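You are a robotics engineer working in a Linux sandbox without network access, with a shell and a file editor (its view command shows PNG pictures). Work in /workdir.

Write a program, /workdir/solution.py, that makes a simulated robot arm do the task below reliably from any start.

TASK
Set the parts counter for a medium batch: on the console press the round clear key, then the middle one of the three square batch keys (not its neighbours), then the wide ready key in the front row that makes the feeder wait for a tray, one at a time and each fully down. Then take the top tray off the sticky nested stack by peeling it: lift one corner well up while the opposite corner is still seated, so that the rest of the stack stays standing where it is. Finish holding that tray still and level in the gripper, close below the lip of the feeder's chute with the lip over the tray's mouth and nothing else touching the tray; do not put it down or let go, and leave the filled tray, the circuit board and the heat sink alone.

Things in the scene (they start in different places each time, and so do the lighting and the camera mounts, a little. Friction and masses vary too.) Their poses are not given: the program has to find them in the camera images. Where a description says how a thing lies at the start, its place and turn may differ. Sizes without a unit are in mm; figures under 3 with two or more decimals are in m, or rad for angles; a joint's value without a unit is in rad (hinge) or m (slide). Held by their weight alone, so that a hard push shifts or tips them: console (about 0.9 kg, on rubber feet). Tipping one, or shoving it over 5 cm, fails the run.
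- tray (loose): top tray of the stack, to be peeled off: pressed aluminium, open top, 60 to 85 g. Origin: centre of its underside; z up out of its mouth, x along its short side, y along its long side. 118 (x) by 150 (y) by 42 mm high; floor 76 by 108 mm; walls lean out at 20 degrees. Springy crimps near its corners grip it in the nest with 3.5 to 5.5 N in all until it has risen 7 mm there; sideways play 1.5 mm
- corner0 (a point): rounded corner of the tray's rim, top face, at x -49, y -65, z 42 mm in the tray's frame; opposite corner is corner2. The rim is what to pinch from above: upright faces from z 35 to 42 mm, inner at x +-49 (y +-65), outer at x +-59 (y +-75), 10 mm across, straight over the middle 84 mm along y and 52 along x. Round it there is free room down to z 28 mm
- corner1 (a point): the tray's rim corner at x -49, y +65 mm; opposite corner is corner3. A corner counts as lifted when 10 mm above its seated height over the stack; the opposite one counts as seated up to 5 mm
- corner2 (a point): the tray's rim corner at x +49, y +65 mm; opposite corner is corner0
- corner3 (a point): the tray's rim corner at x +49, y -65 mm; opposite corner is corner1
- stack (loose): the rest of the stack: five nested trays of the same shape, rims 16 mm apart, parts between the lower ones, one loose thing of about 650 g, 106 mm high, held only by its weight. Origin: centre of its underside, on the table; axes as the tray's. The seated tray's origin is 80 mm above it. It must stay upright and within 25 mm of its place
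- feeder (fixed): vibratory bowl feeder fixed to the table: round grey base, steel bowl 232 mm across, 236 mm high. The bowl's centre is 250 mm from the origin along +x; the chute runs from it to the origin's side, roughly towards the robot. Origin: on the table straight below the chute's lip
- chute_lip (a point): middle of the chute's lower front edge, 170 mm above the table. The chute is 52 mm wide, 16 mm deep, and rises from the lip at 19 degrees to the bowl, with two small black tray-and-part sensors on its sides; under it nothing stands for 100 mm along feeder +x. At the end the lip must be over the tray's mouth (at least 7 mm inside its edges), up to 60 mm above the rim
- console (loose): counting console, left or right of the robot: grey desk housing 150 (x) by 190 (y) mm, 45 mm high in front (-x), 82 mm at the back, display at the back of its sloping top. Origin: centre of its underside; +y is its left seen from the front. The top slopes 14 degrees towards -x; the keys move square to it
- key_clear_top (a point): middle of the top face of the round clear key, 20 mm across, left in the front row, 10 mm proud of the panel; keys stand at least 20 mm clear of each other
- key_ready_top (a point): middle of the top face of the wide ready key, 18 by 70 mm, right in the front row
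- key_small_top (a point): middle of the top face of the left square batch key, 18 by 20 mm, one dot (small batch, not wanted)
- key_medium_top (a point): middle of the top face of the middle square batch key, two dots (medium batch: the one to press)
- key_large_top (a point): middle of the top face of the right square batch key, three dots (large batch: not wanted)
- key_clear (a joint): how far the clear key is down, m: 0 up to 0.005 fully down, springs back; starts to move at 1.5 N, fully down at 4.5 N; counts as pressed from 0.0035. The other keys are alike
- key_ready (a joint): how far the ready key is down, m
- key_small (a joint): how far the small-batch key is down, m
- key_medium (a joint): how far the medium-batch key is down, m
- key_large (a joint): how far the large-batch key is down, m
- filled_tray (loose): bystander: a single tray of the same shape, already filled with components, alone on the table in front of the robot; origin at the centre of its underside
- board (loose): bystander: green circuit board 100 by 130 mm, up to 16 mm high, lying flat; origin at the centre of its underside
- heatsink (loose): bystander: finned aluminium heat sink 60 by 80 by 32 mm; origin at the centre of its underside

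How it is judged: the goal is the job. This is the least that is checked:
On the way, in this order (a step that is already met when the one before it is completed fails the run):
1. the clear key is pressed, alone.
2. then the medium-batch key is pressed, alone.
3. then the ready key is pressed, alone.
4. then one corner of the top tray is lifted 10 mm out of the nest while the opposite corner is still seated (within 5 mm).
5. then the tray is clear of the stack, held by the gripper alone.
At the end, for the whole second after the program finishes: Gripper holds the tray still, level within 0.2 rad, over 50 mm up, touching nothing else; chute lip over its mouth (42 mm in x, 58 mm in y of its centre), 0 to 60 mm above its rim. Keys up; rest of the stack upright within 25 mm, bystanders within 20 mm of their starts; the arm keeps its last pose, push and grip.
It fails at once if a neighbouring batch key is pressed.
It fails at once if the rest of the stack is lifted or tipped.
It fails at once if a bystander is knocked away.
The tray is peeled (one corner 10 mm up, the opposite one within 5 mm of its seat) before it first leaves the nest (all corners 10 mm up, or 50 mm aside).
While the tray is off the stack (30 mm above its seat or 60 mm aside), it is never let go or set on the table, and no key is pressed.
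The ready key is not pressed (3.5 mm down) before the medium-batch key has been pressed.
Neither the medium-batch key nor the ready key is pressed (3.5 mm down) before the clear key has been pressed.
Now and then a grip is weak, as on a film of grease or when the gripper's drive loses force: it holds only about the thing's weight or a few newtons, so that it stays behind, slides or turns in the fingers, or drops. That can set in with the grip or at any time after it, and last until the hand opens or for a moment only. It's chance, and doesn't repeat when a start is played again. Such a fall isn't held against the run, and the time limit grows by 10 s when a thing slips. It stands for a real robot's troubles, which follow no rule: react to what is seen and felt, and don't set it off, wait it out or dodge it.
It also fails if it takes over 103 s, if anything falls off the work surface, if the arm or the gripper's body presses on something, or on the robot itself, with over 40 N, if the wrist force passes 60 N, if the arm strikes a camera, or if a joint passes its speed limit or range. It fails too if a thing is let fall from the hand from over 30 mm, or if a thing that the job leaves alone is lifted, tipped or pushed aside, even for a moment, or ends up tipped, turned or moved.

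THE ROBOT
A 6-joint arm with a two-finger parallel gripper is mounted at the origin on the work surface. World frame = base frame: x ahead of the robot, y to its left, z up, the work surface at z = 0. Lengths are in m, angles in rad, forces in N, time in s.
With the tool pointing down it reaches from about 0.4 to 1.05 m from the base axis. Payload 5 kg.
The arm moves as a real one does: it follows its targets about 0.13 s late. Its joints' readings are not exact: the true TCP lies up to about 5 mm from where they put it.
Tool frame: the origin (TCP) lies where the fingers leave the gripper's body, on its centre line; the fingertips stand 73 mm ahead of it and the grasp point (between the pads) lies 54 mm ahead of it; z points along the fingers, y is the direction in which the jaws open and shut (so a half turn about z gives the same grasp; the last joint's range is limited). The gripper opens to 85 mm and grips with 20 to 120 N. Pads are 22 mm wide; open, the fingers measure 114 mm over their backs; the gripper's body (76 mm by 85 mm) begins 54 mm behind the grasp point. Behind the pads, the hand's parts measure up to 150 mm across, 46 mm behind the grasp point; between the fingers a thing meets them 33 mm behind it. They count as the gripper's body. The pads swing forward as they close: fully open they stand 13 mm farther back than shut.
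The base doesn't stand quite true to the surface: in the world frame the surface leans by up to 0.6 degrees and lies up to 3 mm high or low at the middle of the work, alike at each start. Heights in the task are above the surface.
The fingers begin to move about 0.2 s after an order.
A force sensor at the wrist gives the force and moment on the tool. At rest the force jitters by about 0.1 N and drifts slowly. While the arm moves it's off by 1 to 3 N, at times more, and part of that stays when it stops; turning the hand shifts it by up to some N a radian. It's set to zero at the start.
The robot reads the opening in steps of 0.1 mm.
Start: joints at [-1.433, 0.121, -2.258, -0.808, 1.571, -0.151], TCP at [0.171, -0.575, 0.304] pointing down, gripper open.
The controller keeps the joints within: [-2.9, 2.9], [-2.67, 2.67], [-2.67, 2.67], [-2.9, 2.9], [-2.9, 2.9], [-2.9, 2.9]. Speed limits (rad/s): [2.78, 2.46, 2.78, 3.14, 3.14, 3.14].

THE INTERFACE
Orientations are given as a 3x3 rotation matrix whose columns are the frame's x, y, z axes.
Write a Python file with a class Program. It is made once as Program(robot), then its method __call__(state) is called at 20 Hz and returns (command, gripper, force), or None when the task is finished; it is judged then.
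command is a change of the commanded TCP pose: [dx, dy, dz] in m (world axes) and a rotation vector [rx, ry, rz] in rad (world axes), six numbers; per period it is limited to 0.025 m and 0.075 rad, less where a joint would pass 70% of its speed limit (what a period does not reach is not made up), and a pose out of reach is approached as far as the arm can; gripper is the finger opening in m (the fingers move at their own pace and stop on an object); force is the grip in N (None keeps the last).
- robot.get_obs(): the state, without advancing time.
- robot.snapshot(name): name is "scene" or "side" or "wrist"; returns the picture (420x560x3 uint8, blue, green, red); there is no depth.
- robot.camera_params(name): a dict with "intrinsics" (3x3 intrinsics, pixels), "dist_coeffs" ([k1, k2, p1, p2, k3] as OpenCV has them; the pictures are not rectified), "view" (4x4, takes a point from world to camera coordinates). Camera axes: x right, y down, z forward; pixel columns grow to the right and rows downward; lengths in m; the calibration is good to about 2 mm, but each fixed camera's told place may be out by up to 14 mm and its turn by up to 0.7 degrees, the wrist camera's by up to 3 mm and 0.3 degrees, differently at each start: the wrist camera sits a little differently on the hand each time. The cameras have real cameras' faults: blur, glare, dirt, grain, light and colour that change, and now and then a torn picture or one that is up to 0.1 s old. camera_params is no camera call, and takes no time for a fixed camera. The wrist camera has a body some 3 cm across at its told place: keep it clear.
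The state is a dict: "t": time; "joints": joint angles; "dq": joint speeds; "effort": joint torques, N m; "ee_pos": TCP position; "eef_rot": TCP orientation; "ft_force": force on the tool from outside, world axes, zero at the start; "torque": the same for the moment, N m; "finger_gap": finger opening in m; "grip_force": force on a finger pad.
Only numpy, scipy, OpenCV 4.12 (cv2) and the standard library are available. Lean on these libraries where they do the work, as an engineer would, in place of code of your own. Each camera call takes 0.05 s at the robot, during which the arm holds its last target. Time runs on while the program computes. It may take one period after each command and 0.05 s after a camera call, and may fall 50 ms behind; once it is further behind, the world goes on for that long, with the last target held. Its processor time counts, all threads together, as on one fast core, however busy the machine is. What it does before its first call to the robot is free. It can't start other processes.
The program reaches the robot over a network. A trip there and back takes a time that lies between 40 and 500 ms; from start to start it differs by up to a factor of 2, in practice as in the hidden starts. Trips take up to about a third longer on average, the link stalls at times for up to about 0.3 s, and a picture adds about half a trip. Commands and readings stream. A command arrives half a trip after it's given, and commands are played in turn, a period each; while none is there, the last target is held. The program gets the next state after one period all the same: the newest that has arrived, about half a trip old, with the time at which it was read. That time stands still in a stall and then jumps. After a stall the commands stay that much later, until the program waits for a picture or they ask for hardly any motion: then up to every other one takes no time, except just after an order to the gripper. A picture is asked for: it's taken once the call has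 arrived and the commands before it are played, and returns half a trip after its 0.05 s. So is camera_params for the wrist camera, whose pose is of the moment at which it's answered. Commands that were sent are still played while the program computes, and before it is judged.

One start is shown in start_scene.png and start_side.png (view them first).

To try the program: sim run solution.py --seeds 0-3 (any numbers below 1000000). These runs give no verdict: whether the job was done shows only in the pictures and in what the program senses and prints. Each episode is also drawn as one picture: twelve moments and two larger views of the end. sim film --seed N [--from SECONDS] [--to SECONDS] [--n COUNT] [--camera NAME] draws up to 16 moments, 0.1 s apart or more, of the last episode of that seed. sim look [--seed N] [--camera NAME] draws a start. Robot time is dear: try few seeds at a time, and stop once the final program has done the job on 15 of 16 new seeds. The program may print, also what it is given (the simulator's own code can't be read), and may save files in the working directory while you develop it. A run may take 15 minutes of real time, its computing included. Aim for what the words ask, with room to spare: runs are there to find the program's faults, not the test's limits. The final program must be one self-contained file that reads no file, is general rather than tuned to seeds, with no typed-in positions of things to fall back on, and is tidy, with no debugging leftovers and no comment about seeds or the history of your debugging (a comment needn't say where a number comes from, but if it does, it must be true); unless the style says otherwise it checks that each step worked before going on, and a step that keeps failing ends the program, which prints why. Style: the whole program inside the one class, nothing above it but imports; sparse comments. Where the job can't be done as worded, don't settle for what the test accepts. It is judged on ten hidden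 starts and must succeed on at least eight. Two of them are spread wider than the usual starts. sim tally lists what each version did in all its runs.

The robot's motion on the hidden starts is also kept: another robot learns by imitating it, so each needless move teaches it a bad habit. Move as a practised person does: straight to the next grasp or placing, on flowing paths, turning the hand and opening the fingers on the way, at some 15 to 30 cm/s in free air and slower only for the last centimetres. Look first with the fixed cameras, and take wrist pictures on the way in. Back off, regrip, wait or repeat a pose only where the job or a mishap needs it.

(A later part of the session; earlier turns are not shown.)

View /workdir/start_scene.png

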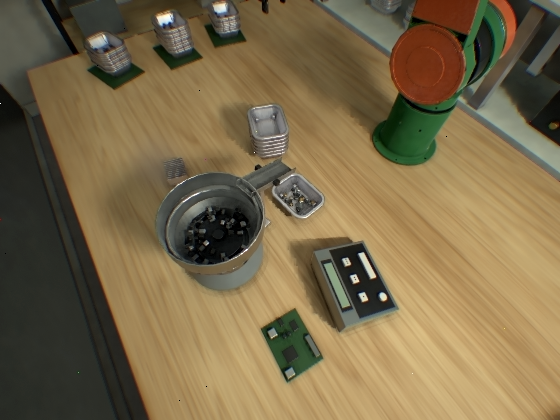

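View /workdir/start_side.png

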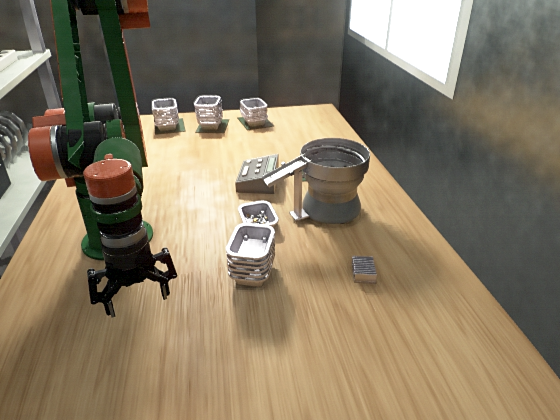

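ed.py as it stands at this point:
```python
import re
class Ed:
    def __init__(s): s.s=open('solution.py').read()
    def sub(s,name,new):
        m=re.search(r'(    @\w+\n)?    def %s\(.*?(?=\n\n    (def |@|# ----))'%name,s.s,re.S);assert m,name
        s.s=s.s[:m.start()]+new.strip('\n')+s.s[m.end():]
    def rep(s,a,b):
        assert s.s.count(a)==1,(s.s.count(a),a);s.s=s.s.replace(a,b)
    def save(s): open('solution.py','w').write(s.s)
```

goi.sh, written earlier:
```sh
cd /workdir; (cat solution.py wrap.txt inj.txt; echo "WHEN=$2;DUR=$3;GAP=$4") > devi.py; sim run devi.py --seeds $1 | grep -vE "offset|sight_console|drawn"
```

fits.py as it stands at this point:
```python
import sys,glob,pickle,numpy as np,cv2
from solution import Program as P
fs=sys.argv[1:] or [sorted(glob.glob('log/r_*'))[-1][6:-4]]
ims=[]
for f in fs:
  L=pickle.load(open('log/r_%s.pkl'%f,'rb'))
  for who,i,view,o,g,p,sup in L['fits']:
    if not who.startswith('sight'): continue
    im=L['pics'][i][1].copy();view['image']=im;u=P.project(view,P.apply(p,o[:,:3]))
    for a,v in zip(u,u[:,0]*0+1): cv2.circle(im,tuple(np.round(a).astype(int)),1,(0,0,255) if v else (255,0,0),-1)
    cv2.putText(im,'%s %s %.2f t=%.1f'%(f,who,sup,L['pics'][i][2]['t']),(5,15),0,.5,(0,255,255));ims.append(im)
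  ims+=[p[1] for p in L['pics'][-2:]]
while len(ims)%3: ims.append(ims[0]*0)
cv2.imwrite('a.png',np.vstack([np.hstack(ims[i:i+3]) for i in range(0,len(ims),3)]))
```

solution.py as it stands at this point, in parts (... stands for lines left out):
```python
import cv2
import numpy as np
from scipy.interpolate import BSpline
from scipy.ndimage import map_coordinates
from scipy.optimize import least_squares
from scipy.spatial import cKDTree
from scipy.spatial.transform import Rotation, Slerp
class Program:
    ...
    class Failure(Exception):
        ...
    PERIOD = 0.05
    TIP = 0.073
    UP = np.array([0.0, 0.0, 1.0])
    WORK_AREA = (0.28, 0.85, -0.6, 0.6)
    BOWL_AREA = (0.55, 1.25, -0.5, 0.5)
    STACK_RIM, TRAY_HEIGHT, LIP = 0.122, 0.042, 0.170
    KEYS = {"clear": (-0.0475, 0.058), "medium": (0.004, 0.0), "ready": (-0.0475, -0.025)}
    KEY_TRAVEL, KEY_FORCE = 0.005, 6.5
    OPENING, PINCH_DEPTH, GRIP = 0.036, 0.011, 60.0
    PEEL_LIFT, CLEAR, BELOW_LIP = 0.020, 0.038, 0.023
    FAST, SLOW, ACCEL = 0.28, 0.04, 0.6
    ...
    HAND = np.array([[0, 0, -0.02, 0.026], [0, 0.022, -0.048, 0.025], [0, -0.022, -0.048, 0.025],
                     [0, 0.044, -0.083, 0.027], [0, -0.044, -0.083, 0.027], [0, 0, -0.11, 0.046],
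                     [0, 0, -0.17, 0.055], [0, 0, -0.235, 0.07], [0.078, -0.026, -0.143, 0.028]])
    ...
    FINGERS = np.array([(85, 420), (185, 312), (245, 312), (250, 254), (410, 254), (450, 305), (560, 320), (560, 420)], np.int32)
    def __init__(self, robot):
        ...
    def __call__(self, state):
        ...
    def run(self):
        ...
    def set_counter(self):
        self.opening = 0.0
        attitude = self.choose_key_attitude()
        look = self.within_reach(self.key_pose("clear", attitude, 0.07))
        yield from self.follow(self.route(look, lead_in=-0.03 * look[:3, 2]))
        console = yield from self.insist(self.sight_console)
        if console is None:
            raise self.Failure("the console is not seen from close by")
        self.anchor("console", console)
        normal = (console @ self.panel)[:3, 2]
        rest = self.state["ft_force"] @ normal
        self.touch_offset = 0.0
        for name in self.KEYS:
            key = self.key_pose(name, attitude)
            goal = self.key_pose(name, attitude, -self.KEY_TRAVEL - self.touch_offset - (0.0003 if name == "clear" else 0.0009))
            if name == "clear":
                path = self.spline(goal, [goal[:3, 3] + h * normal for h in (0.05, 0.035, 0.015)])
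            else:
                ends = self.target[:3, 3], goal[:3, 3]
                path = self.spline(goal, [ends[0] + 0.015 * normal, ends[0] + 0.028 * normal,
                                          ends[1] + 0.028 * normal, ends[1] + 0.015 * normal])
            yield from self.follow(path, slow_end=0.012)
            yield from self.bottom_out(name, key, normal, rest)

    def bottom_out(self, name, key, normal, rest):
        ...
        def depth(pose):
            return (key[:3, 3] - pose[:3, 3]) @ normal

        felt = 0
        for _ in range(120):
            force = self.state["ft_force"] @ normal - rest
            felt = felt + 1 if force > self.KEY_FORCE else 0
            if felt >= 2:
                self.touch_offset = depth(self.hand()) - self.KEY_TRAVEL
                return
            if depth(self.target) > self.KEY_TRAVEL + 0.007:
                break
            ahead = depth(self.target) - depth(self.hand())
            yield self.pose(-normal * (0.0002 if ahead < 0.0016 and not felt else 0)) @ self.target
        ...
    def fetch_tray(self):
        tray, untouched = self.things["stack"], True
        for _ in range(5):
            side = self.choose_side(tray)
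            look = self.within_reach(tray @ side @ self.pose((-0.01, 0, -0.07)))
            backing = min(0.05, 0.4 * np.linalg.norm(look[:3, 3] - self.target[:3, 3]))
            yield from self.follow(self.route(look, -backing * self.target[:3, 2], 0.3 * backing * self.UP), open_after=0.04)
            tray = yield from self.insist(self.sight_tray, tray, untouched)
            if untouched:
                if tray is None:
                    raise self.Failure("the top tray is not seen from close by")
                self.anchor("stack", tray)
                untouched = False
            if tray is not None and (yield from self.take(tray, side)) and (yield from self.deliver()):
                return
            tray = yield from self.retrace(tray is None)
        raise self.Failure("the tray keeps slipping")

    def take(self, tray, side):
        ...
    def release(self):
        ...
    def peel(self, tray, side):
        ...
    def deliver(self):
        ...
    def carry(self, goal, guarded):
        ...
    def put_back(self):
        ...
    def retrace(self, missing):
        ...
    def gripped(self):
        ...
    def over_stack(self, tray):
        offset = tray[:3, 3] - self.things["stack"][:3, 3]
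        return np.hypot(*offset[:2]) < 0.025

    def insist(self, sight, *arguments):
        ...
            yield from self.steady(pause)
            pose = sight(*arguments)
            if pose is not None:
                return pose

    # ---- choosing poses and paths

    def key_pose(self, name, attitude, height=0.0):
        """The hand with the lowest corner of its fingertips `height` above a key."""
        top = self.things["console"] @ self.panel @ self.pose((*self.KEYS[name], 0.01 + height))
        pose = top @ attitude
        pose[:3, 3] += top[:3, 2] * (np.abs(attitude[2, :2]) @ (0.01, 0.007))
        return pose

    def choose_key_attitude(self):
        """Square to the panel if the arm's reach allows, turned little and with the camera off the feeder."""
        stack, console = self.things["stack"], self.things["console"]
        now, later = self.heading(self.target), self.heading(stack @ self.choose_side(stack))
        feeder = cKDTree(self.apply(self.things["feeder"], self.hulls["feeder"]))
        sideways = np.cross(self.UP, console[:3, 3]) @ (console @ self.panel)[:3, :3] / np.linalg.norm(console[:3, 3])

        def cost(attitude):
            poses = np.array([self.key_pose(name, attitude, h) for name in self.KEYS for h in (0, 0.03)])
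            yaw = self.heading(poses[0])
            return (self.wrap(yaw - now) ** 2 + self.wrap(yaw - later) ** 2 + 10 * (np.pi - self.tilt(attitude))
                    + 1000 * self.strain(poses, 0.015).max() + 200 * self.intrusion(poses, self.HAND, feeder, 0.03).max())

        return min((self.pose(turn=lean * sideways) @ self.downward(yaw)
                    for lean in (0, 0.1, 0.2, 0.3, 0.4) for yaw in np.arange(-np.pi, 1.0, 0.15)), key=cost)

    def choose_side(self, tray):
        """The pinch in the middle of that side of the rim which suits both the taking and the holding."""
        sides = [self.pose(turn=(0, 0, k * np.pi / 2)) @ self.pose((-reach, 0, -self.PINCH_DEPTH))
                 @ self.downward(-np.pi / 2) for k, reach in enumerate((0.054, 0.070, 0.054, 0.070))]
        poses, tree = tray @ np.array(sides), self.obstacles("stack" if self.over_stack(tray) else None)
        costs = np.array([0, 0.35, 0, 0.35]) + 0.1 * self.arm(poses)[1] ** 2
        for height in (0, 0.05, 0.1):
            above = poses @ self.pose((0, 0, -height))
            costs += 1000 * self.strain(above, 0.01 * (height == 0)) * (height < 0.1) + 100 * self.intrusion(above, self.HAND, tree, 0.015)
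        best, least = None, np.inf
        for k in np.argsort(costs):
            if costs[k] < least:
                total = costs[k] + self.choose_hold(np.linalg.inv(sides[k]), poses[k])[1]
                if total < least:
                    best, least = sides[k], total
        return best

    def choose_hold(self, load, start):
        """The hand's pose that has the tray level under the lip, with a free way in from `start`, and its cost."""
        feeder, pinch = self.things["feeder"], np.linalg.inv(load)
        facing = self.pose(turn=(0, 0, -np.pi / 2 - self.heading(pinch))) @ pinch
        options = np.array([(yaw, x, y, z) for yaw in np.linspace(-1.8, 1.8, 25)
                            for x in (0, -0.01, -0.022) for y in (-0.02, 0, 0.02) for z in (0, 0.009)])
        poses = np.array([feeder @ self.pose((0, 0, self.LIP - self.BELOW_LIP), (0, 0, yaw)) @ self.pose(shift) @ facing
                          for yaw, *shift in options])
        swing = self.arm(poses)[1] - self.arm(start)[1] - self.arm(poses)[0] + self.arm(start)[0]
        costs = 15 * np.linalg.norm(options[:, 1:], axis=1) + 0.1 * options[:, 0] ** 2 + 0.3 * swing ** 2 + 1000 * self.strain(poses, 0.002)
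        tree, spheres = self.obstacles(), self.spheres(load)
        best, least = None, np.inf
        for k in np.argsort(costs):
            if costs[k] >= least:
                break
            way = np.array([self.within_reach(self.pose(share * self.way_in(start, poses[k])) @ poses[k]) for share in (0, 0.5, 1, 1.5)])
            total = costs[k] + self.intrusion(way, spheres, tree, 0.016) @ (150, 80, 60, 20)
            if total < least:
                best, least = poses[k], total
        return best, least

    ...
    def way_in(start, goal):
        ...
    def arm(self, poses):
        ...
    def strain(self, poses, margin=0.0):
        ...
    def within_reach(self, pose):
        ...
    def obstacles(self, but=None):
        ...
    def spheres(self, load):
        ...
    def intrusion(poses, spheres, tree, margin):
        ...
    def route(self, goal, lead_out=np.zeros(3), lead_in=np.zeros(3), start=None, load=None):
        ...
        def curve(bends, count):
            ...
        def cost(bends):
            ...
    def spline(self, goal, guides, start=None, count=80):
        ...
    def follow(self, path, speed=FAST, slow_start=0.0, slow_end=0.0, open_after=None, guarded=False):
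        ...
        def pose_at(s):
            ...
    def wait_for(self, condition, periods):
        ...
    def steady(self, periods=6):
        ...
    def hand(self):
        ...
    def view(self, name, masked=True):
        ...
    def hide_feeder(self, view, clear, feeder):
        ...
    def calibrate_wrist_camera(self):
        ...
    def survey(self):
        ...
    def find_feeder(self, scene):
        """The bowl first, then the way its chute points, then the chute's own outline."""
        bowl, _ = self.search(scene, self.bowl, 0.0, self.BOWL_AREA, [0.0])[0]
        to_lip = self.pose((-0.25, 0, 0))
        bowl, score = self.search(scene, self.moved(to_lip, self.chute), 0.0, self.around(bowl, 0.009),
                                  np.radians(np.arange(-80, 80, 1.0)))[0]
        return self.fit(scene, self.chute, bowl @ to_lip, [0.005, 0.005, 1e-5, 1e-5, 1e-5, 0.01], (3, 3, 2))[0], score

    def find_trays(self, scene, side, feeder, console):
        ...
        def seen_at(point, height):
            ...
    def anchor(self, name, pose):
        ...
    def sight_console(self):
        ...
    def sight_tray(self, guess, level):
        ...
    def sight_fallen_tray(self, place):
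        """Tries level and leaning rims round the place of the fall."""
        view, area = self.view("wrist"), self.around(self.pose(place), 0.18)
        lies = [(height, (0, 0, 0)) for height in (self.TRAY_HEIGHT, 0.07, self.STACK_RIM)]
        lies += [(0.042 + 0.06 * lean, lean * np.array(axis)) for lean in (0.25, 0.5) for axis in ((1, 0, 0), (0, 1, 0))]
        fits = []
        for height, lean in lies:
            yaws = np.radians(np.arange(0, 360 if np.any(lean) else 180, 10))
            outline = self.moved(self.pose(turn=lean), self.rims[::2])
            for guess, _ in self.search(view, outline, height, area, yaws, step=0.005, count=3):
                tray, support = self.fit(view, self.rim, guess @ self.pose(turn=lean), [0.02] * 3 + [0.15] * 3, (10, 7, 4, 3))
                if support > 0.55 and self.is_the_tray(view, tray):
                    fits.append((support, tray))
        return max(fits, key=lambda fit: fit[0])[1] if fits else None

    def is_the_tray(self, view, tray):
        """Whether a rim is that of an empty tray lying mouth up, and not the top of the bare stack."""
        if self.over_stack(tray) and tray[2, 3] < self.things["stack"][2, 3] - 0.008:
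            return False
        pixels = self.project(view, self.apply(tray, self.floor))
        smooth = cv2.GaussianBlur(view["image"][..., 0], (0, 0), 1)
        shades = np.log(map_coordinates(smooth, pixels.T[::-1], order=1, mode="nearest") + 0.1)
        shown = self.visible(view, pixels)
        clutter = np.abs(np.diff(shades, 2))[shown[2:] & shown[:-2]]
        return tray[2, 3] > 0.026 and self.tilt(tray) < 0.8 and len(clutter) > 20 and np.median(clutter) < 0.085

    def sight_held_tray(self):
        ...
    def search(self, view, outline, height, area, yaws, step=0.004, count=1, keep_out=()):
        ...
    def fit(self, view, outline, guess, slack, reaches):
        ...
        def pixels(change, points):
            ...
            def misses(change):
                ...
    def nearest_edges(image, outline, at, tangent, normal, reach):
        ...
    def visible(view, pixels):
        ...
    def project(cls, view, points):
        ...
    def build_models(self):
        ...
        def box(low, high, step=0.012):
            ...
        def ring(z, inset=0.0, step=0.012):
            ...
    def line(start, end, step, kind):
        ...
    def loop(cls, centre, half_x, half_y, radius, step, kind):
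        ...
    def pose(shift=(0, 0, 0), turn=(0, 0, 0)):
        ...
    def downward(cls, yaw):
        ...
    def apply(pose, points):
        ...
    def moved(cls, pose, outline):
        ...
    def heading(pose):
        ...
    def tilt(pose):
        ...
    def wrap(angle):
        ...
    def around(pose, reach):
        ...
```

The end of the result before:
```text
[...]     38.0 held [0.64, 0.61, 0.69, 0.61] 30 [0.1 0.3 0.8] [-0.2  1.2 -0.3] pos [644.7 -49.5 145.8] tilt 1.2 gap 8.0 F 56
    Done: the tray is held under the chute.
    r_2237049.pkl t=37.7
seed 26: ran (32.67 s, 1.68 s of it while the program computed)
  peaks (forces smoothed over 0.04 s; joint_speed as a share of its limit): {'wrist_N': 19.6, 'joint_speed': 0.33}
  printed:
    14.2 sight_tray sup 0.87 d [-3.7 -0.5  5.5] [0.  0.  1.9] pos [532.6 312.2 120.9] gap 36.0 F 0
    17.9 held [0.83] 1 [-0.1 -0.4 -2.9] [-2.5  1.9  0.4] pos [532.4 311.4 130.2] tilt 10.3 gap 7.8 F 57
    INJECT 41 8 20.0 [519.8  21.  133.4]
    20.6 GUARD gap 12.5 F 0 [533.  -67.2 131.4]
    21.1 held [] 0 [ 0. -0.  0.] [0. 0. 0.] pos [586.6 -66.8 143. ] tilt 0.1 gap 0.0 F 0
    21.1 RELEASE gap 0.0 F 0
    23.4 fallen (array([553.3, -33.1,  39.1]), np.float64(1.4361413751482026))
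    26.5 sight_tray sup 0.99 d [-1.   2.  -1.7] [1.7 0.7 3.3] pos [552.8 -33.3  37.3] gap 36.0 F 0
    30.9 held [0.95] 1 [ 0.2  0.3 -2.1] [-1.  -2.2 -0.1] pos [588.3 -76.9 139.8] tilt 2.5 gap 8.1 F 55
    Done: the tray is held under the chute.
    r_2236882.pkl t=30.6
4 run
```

```bash
cd /workdir; python3 - <<'E'
s=open('fits.py').read()
s=s.replace("if not who.startswith('sight'): continue","if not who.startswith('sight') or (len(fs)>1 and L['pics'][i][2]['t']<22) or L['pics'][i][2]['t']>42: continue")
open('fits.py','w').write(s)
E
python3 fits.py 2237428 2237049; ls pics | tail -5
```

View /workdir/a.png

```text
look_1.png
look_2.png
look_3.png
look_4.png
part_0_12.png
```

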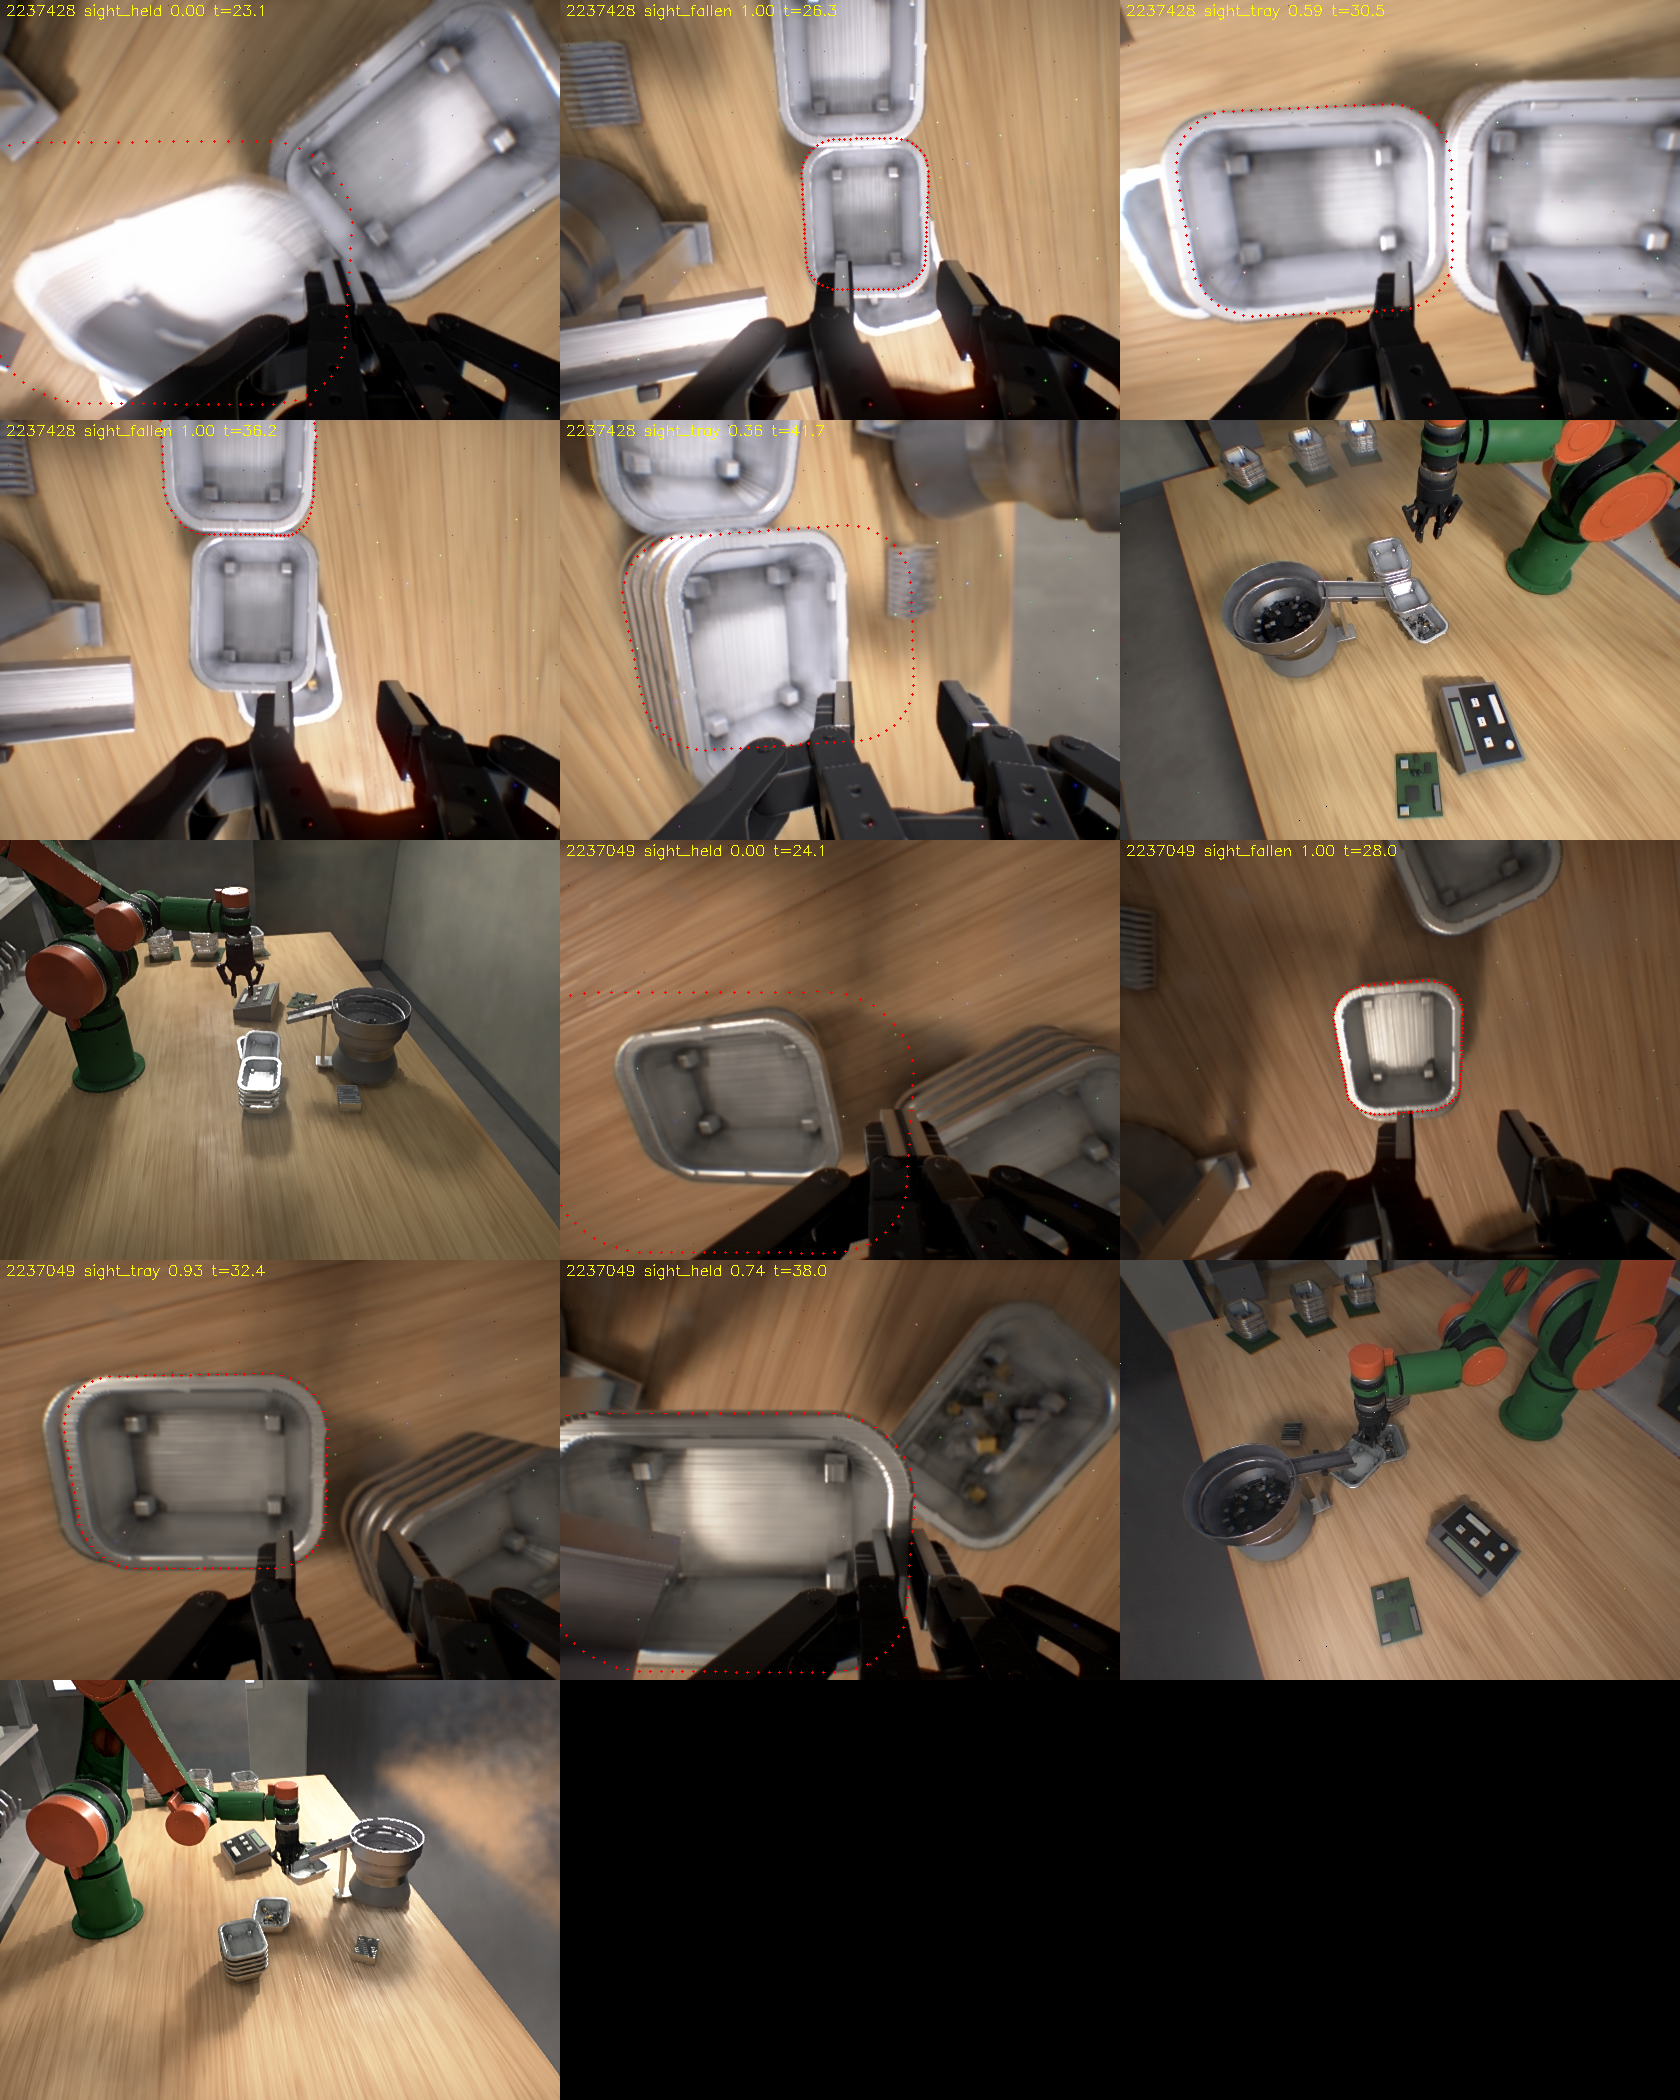

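```bash
cd /workdir; python3 - <<'E'
from ed import Ed
e=Ed()
e.rep("self.around(bowl, 0.009)","self.around(bowl, 0.005)")
e.rep("[0.005, 0.005, 1e-5, 1e-5, 1e-5, 0.01], (3, 3, 2)","[0.002, 0.005, 1e-5, 1e-5, 1e-5, 0.01], (3, 2)")
e.sub('key_pose','''
    def key_pose(self, name, attitude, height=0.0):
        return self.things["console"] @ self.panel @ self.pose((*self.KEYS[name], 0.01 + height)) @ attitude
''')
e.rep("else 0.0009","else 0.0007")
e.rep("ahead < 0.0016","ahead < 0.0019")
e.sub('choose_side','''
    def choose_side(self, tray):
        """The pinch in the middle of that side of the rim which suits both the taking and the holding."""
        sides = [self.pose(turn=(0, 0, k * np.pi / 2)) @ self.pose((-reach, 0, -self.PINCH_DEPTH)) @ self.downward(yaw)
                 for yaw in (-np.pi / 2, np.pi / 2) for k, reach in enumerate((0.054, 0.070) * 2)]
        poses, tree = tray @ np.array(sides), self.obstacles("stack" if self.over_stack(tray) else None)
        # Long sides give the shorter lever; the last four leave the tray half out of the camera's view.
        costs = np.array([0, 0.35, 0, 0.35, 3, 3.35, 3, 3.35]) + 0.1 * self.arm(poses)[1] ** 2
        costs += 1000 * (self.strain(poses, 0.01) + self.strain(poses @ self.pose((0, 0, -0.05))))
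        for height in (0, 0.03, 0.06, 0.1):
            costs += 200 * self.intrusion(poses @ self.pose((0, 0, -height)), self.HAND, tree, 0.012)
        best, least = None, np.inf
        for k in np.argsort(costs):
            if costs[k] < least:
                total = costs[k] + self.choose_hold(np.linalg.inv(sides[k]), poses[k])[1]
                if total < least:
                    best, least = sides[k], total
        return best
''')
e.rep("turn=(0, 0, -np.pi / 2 - self.heading(pinch))","turn=(0, 0, -np.arctan2(-pinch[1, 3], -pinch[0, 3]))")
e.rep('''                if support > 0.55 and self.is_the_tray(view, tray):
                    fits.append((support, tray))''','''                shown = self.visible(view, self.project(view, self.apply(tray, self.rim[:, :3]))).mean()
                if support > 0.5 and shown > 0.55 and self.is_the_tray(view, tray):
                    fits.append((support * shown, tray))''')
e.rep('''        if self.over_stack(tray) and tray[2, 3] < self.things["stack"][2, 3] - 0.008:''','''        offset = tray[:3, 3] - self.things["stack"][:3, 3]
        if np.hypot(*offset[:2]) < 0.08 and offset[2] < -0.008:''')
e.save()
s=open('wrap.txt').read()
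s=s.replace("(time.time() * 10 % 1e7)","(time.time() * 100 % 1e8)")
s+='''    def put_back(s):
        print('%.1f PUT BACK' % s.state['t']); yield from super().put_back()
'''
open('wrap.txt','w').write(s)
E
mkdir -p old; mv log/r_* old/; OMP_NUM_THREADS=1 python3 plan.py 200 | cut -c1-300; bash goi.sh 27-29 '(25,45)' '(300,301)' 0.0097;  bash goi.sh 30-32 '(25,45)' '(2,5)' 0.0108
```

```text
107 {'T': 17.7, 'cpu': 1.14, 'span': 206.32, 'tw': 0.74, 'hand': 0.48, 'hs': 100.0, 'tf': 1.87, 'ts': 19.47, 'zmax': 199.45, 'short': 0.0, 'lean': 0.0, 'rot': 0.05} fetch_tray/deliver/carry/follow fetch_tray/deliver/carry/follow {'feeder': [0.5, 0.1, 0.33], 'stack': [0.46, 0.27, -0.8], 'console': [0
80 {'T': 18.05, 'cpu': 0.92, 'span': 205.82, 'tw': 2.78, 'hand': 6.39, 'hs': 100.0, 'tf': 6.36, 'ts': 15.73, 'zmax': 163.55, 'short': 0.0, 'lean': 0.0, 'rot': 0.05} fetch_tray/follow fetch_tray/deliver/carry/follow {'feeder': [0.47, -0.12, 0.07], 'stack': [0.52, 0.24, 0.28], 'console': [0.55, -0.33,
['T', 'cpu', 'span', 'tw', 'hand', 'hs', 'tf', 'ts', 'zmax', 'short', 'lean', 'rot']
[[ 16.1     0.309 199.923   0.391   0.484  26.101   1.874   8.414 153.77    0.      0.      0.012]
 [ 16.65    0.347 201.556   0.809  13.586  63.516   9.445  10.09  153.796   0.      0.      0.014]
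 [ 17.975   0.516 206.079   1.598  16.446 100.     19.405  18.282 162.593   0.      0.      0.031]
 [ 20.3     0.881 221.438   2.462  19.51  100.     22.753  20.837 173.438   1.      0.2     0.055]
 [ 20.9     1.282 253.397   2.777  22.37  100.     24.244  22.333 199.455   1.      0.397   0.056]] [ 18.291   0.558 208.375   1.61   16.372  95.771  17.921  17.434 161.806   0.375   0.046   0.033]
seed 27: ran (50.32 s, 1.37 s of it while the program computed)
  peaks (forces smoothed over 0.04 s; joint_speed as a share of its limit): {'wrist_N': 24.49, 'joint_speed': 0.39}
  printed:
    16.9 sight_tray sup 0.99 d [-1.8  1.  -4. ] [-0.   0.   0.2] pos [ 425.4 -284.2  118.2] gap 36.0 F 0
    20.7 held [0.93] 1 [-0.4  0.3 -2.3] [-1.1 -0.1  0.2] pos [ 425.3 -284.   128.4] tilt 8.0 gap 7.5 F 60
    INJECT 29 300 22.3 [ 451.8 -264.4  157.6]
    22.8 GUARD gap 9.7 F 4 [ 491.3 -214.1  142.5]
    23.3 held [0.92] 1 [-0.5  0.4 -4.3] [-2.3  0.4  0.2] pos [ 555.2 -185.1  150. ] tilt 2.3 gap 9.7 F 4
    23.3 PUT BACK
    26.0 held [0.79] 1 [ 3.2  0.1 -2.1] [-0.9  4.4  0. ] pos [ 428.4 -286.1  154.7] tilt 4.5 gap 9.7 F 4
    27.5 RELEASE gap 9.7 F 4
    29.8 sight_tray sup 0.99 d [ 0.8 -1.3  6.5] [-0.5  0.4 -3. ] pos [ 424.5 -283.8  124.6] gap 36.0 F 0
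    32.9 RELEASE gap 9.7 F 4
    35.4 sight_tray sup 0.99 d [ 0.5 -1.5  6.5] [-0.8  0.4 -3. ] pos [ 424.1 -283.8  124.7] gap 36.0 F 0
    38.6 RELEASE gap 9.7 F 4
    41.0 sight_tray sup 0.97 d [ 0.6 -1.7  7. ] [-0.8  0.  -2.7] pos [ 424.1 -284.   125.2] gap 36.0 F 0
    44.8 held [0.95] 1 [-0.8  0.2 -1.3] [-0.4 -0.6  0. ] pos [ 423.8 -283.3  136.5] tilt 8.4 gap 7.4 F 60
    48.5 held [0.77] 1 [-0.6  0.4 -1.8] [-0.9  0.3  0. ] pos [647.1 -71.9 152.6] tilt 0.9 gap 7.4 F 60
    Done: the tray is held under the chute.
    r_22387615.pkl t=48.3
seed 28: ran (50.56 s, 1.06 s of it while the program computed)
  peaks (forces smoothed over 0.04 s; joint_speed as a share of its limit): {'wrist_N': 24.82, 'joint_speed': 0.3}
  printed:
    16.9 sight_tray sup 0.81 d [ 1.4 -1.2 -4.2] [ 0.  -0.   0.5] pos [ 431.7 -393.6  117. ] gap 36.0 F 0
    20.8 held [1.0] 1 [-0.   0.6 -1.5] [ 0.4  1.1 -0. ] pos [ 431.8 -393.2  128. ] tilt 7.5 gap 7.6 F 60
    INJECT 31 300 22.5 [ 463.5 -273.7  149.1]
    23.0 GUARD gap 9.7 F 5 [ 524.6 -174.   138.5]
    23.6 held [1.0] 1 [-0.   0.5 -2.9] [0.4 2.4 0. ] pos [ 577.8 -174.6  147. ] tilt 2.5 gap 9.7 F 5
    23.6 PUT BACK
    26.4 held [1.0] 1 [-0.1  0.1 -0.1] [-0.2 -0.1 -0. ] pos [ 431.7 -393.8  155.5] tilt 0.2 gap 9.7 F 5
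    27.7 RELEASE gap 9.7 F 5
    30.0 sight_tray sup 0.84 d [-2.  -2.4  7.8] [0.1 0.1 0.2] pos [ 432.  -394.2  124.8] gap 36.0 F 0
    33.1 RELEASE gap 9.7 F 2
    35.5 sight_tray sup 0.85 d [-2.1 -2.1  7.2] [0.1 0.2 0.2] pos [ 431.9 -394.   124.1] gap 36.0 F 0
    38.7 RELEASE gap 9.7 F 4
    41.0 sight_tray sup 0.84 d [-2.4 -2.6  7.1] [0.4 0.1 3.4] pos [ 431.5 -394.4  124.1] gap 36.0 F 0
    44.9 held [1.0] 1 [-0.   0.9 -1.6] [ 0.   1.2 -0.1] pos [ 431.6 -393.8  135. ] tilt 7.6 gap 7.5 F 60
    48.7 held [0.97] 1 [-0.1  0.9 -1.7] [-0.   1.1  0.1] pos [646.  -53.6 143. ] tilt 1.1 gap 7.5 F 60
    Done: the tray is held under the chute.
    r_22387650.pkl t=48.5
seed 29: ran (61.48 s, 2.59 s of it while the program computed)
  peaks (forces smoothed over 0.04 s; joint_speed as a share of its limit): {'wrist_N': 23.75, 'joint_speed': 0.39}
  printed:
    16.6 sight_tray sup 1.00 d [ 0.7 -1.1 -4. ] [ 0.  -0.   0.9] pos [ 408.5 -347.6  117.2] gap 36.0 F 0
    20.4 held [1.0] 1 [ 0.2 -0.5 -1.7] [ 0.3  1.  -0.1] pos [ 408.8 -348.4  128.1] tilt 7.5 gap 7.6 F 59
    INJECT 40 300 22.6 [ 485.2 -129.7  145.7]
    23.3 GUARD gap 9.7 F 6 [474.8   6.3 136.1]
    23.8 held [0.76] 1 [ 0.4 -0.8 -3.1] [-0.3  2.9 -0. ] pos [509.3 -36.3 144.6] tilt 3.0 gap 9.7 F 6
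    23.8 PUT BACK
    27.1 held [0.89] 1 [-0.2 -1.1  0.1] [ 1.7 -0.2  0.7] pos [ 408.1 -348.9  155.8] tilt 1.6 gap 9.7 F 6
    28.4 RELEASE gap 9.7 F 6
    32.4 sight_tray sup 0.82 d [ 4.1 -4.6  8. ] [ 0.   3.3 -1.7] pos [ 410.6 -347.9  125.2] gap 36.0 F 0
    35.5 RELEASE gap 9.9 F 5
    37.9 sight_tray sup 0.94 d [ 2.5 -1.5  3. ] [0.6 5.9 0.9] pos [ 409.5 -347.7  120.2] gap 36.0 F 0
    40.3 GUARD gap 9.6 F 8 [ 391.9 -415.4  110.4]
    40.3 RELEASE gap 9.6 F 8
    42.8 sight_tray sup 0.93 d [ 1.1 -1.7  2.8] [ 0.9  5.6 -2.1] pos [ 408.3 -347.5  120. ] gap 36.0 F 0
    46.7 held [1.0] 1 [-0.5 -0.1 -1.5] [-1.1 -0.7  0.1] pos [ 408.7 -348.   131.1] tilt 5.9 gap 7.6 F 60
    47.1 GUARD gap 9.5 F 7 [ 392.3 -416.   127.1]
    47.6 held [0.85] 1 [ 2.3  0.2 -4.3] [-2.5  3.5  0.2] pos [ 411.3 -348.4  128.2] tilt 8.7 gap 9.5 F 7
    47.6 PUT BACK
    49.4 RELEASE gap 0.0 F 0
    51.8 sight_tray sup 0.87 d [ 2.5 -4.4  6.2] [ 1.4  3.  -1.1] pos [ 409.  -347.4  123.4] gap 36.0 F 0
    55.6 held [0.75] 1 [ 0.7  0.1 -3.5] [-2.7  2.2  0.2] pos [ 410.3 -348.1  132.5] tilt 6.9 gap 7.8 F 57
    59.5 held [0.64, 0.64, 0.56, 0.61] 6 [-4.2 -0.3 -3.1] [-3.5  1.4  0.7] pos [515.1  52.4 151.2] tilt 3.8 gap 7.8 F 57
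    Done: the tray is held under the chute.
    r_22390224.pkl t=59.3
3 run
seed 30: ran (39.79 s, 1.77 s of it while the program computed)
  peaks (forces smoothed over 0.04 s; joint_speed as a share of its limit): {'wrist_N': 24.23, 'joint_speed': 0.37}
  printed:
    15.8 sight_tray sup 0.99 d [ 2.7 -2.7  6.1] [0.1 0.  4.2] pos [451.  242.6 122.6] gap 36.0 F 0
    19.6 held [1.0] 1 [-0.1 -0.4 -1.5] [ 0.5 -0.5  0.2] pos [450.8 241.7 133.6] tilt 7.8 gap 7.5 F 60
    INJECT 29 3 21.2 [531.1 181.5 169.3]
    21.7 GUARD gap 7.3 F 0 [540.1 158.5 165.1]
    22.3 held [] 0 [0. 0. 0.] [0. 0. 0.] pos [511.6 203.4 176.4] tilt 0.0 gap 0.0 F 0
    22.3 RELEASE gap 0.0 F 0
    26.3 fallen (array([588.2, 186.2,  43.8]), np.float64(0.8259977719639174))
    31.4 sight_tray sup 1.00 d [-1.6 -1.9 -2.5] [0.7 1.  0.1] pos [590.9 187.2  41.3] gap 36.0 F 0
    37.9 held [0.85] 1 [-0.1 -0.3 -1.6] [ 0.1 -1.   0.1] pos [641.4  67.5 152.8] tilt 1.0 gap 7.7 F 60
    Done: the tray is held under the chute.
    r_22394902.pkl t=37.6
seed 31: ran (39.25 s, 2.38 s of it while the program computed)
  peaks (forces smoothed over 0.04 s; joint_speed as a share of its limit): {'wrist_N': 21.42, 'joint_speed': 0.36}
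  printed:
    16.8 sight_tray sup 0.98 d [-0.8  0.6 -3.4] [ 0.  -0.  -0.9] pos [ 398.  -340.4  117.3] gap 36.0 F 0
    20.6 held [0.89] 1 [-0.   0.1 -3. ] [-1.4  2.1  0.5] pos [ 398.1 -340.7  126.9] tilt 9.5 gap 7.6 F 60
    INJECT 35 2 22.4 [ 483.7 -206.4  144. ]
    23.1 GUARD gap 0.1 F 0 [ 565.8 -103.7  134.4]
    23.6 held [] 0 [ 0. -0.  0.] [0. 0. 0.] pos [618.2 -93.1 146.7] tilt 0.1 gap 0.0 F 0
    23.6 RELEASE gap 0.0 F 0
    26.5 fallen (array([ 556.3, -148.2,   42.3]), np.float64(4.018331143751663))
    31.5 sight_tray sup 0.86 d [-2.2  1.8 -1.8] [-2.2  1.9  2.4] pos [ 558.4 -148.6   40.7] gap 36.0 F 0
    36.5 held [0.59, 0.51, 0.43, 0.59] 30 [ 1.  -0.  -2.4] [-1.6  0.3 -0.3] pos [691.9 -50.9 151. ] tilt 1.6 gap 7.7 F 59
    Done: the tray is held under the chute.
    r_22394929.pkl t=36.2
seed 32: ran (23.9 s, 1.38 s of it while the program computed)
  peaks (forces smoothed over 0.04 s; joint_speed as a share of its limit): {'wrist_N': 20.44, 'joint_speed': 0.29}
  printed:
    14.0 sight_tray sup 1.00 d [ 0.6 -1.8  2.4] [-0.  0. -1.] pos [606.  198.2 119.2] gap 36.0 F 0
    17.7 held [0.87] 1 [-0.1 -0.  -2.1] [-0.9  2.   0. ] pos [605.9 197.9 129.4] tilt 9.1 gap 8.0 F 56
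    INJECT 25 2 19.1 [518.5 138.  155.1]
    19.6 GUARD gap 7.5 F 61 [525.3  62.2 145. ]
    20.1 held [0.67] 1 [ 0.3 -0.1 -1.7] [ 2.8  0.8 -0. ] pos [578.8  54.6 155.1] tilt 2.9 gap 7.5 F 61
    22.1 held [0.74] 1 [-0.  -0.3 -4.2] [ 3.1  3.5 -0.1] pos [571.6 -27.7 140.3] tilt 4.5 gap 7.5 F 61
    Done: the tray is held under the chute.
    r_22393313.pkl t=21.9
3 run
```

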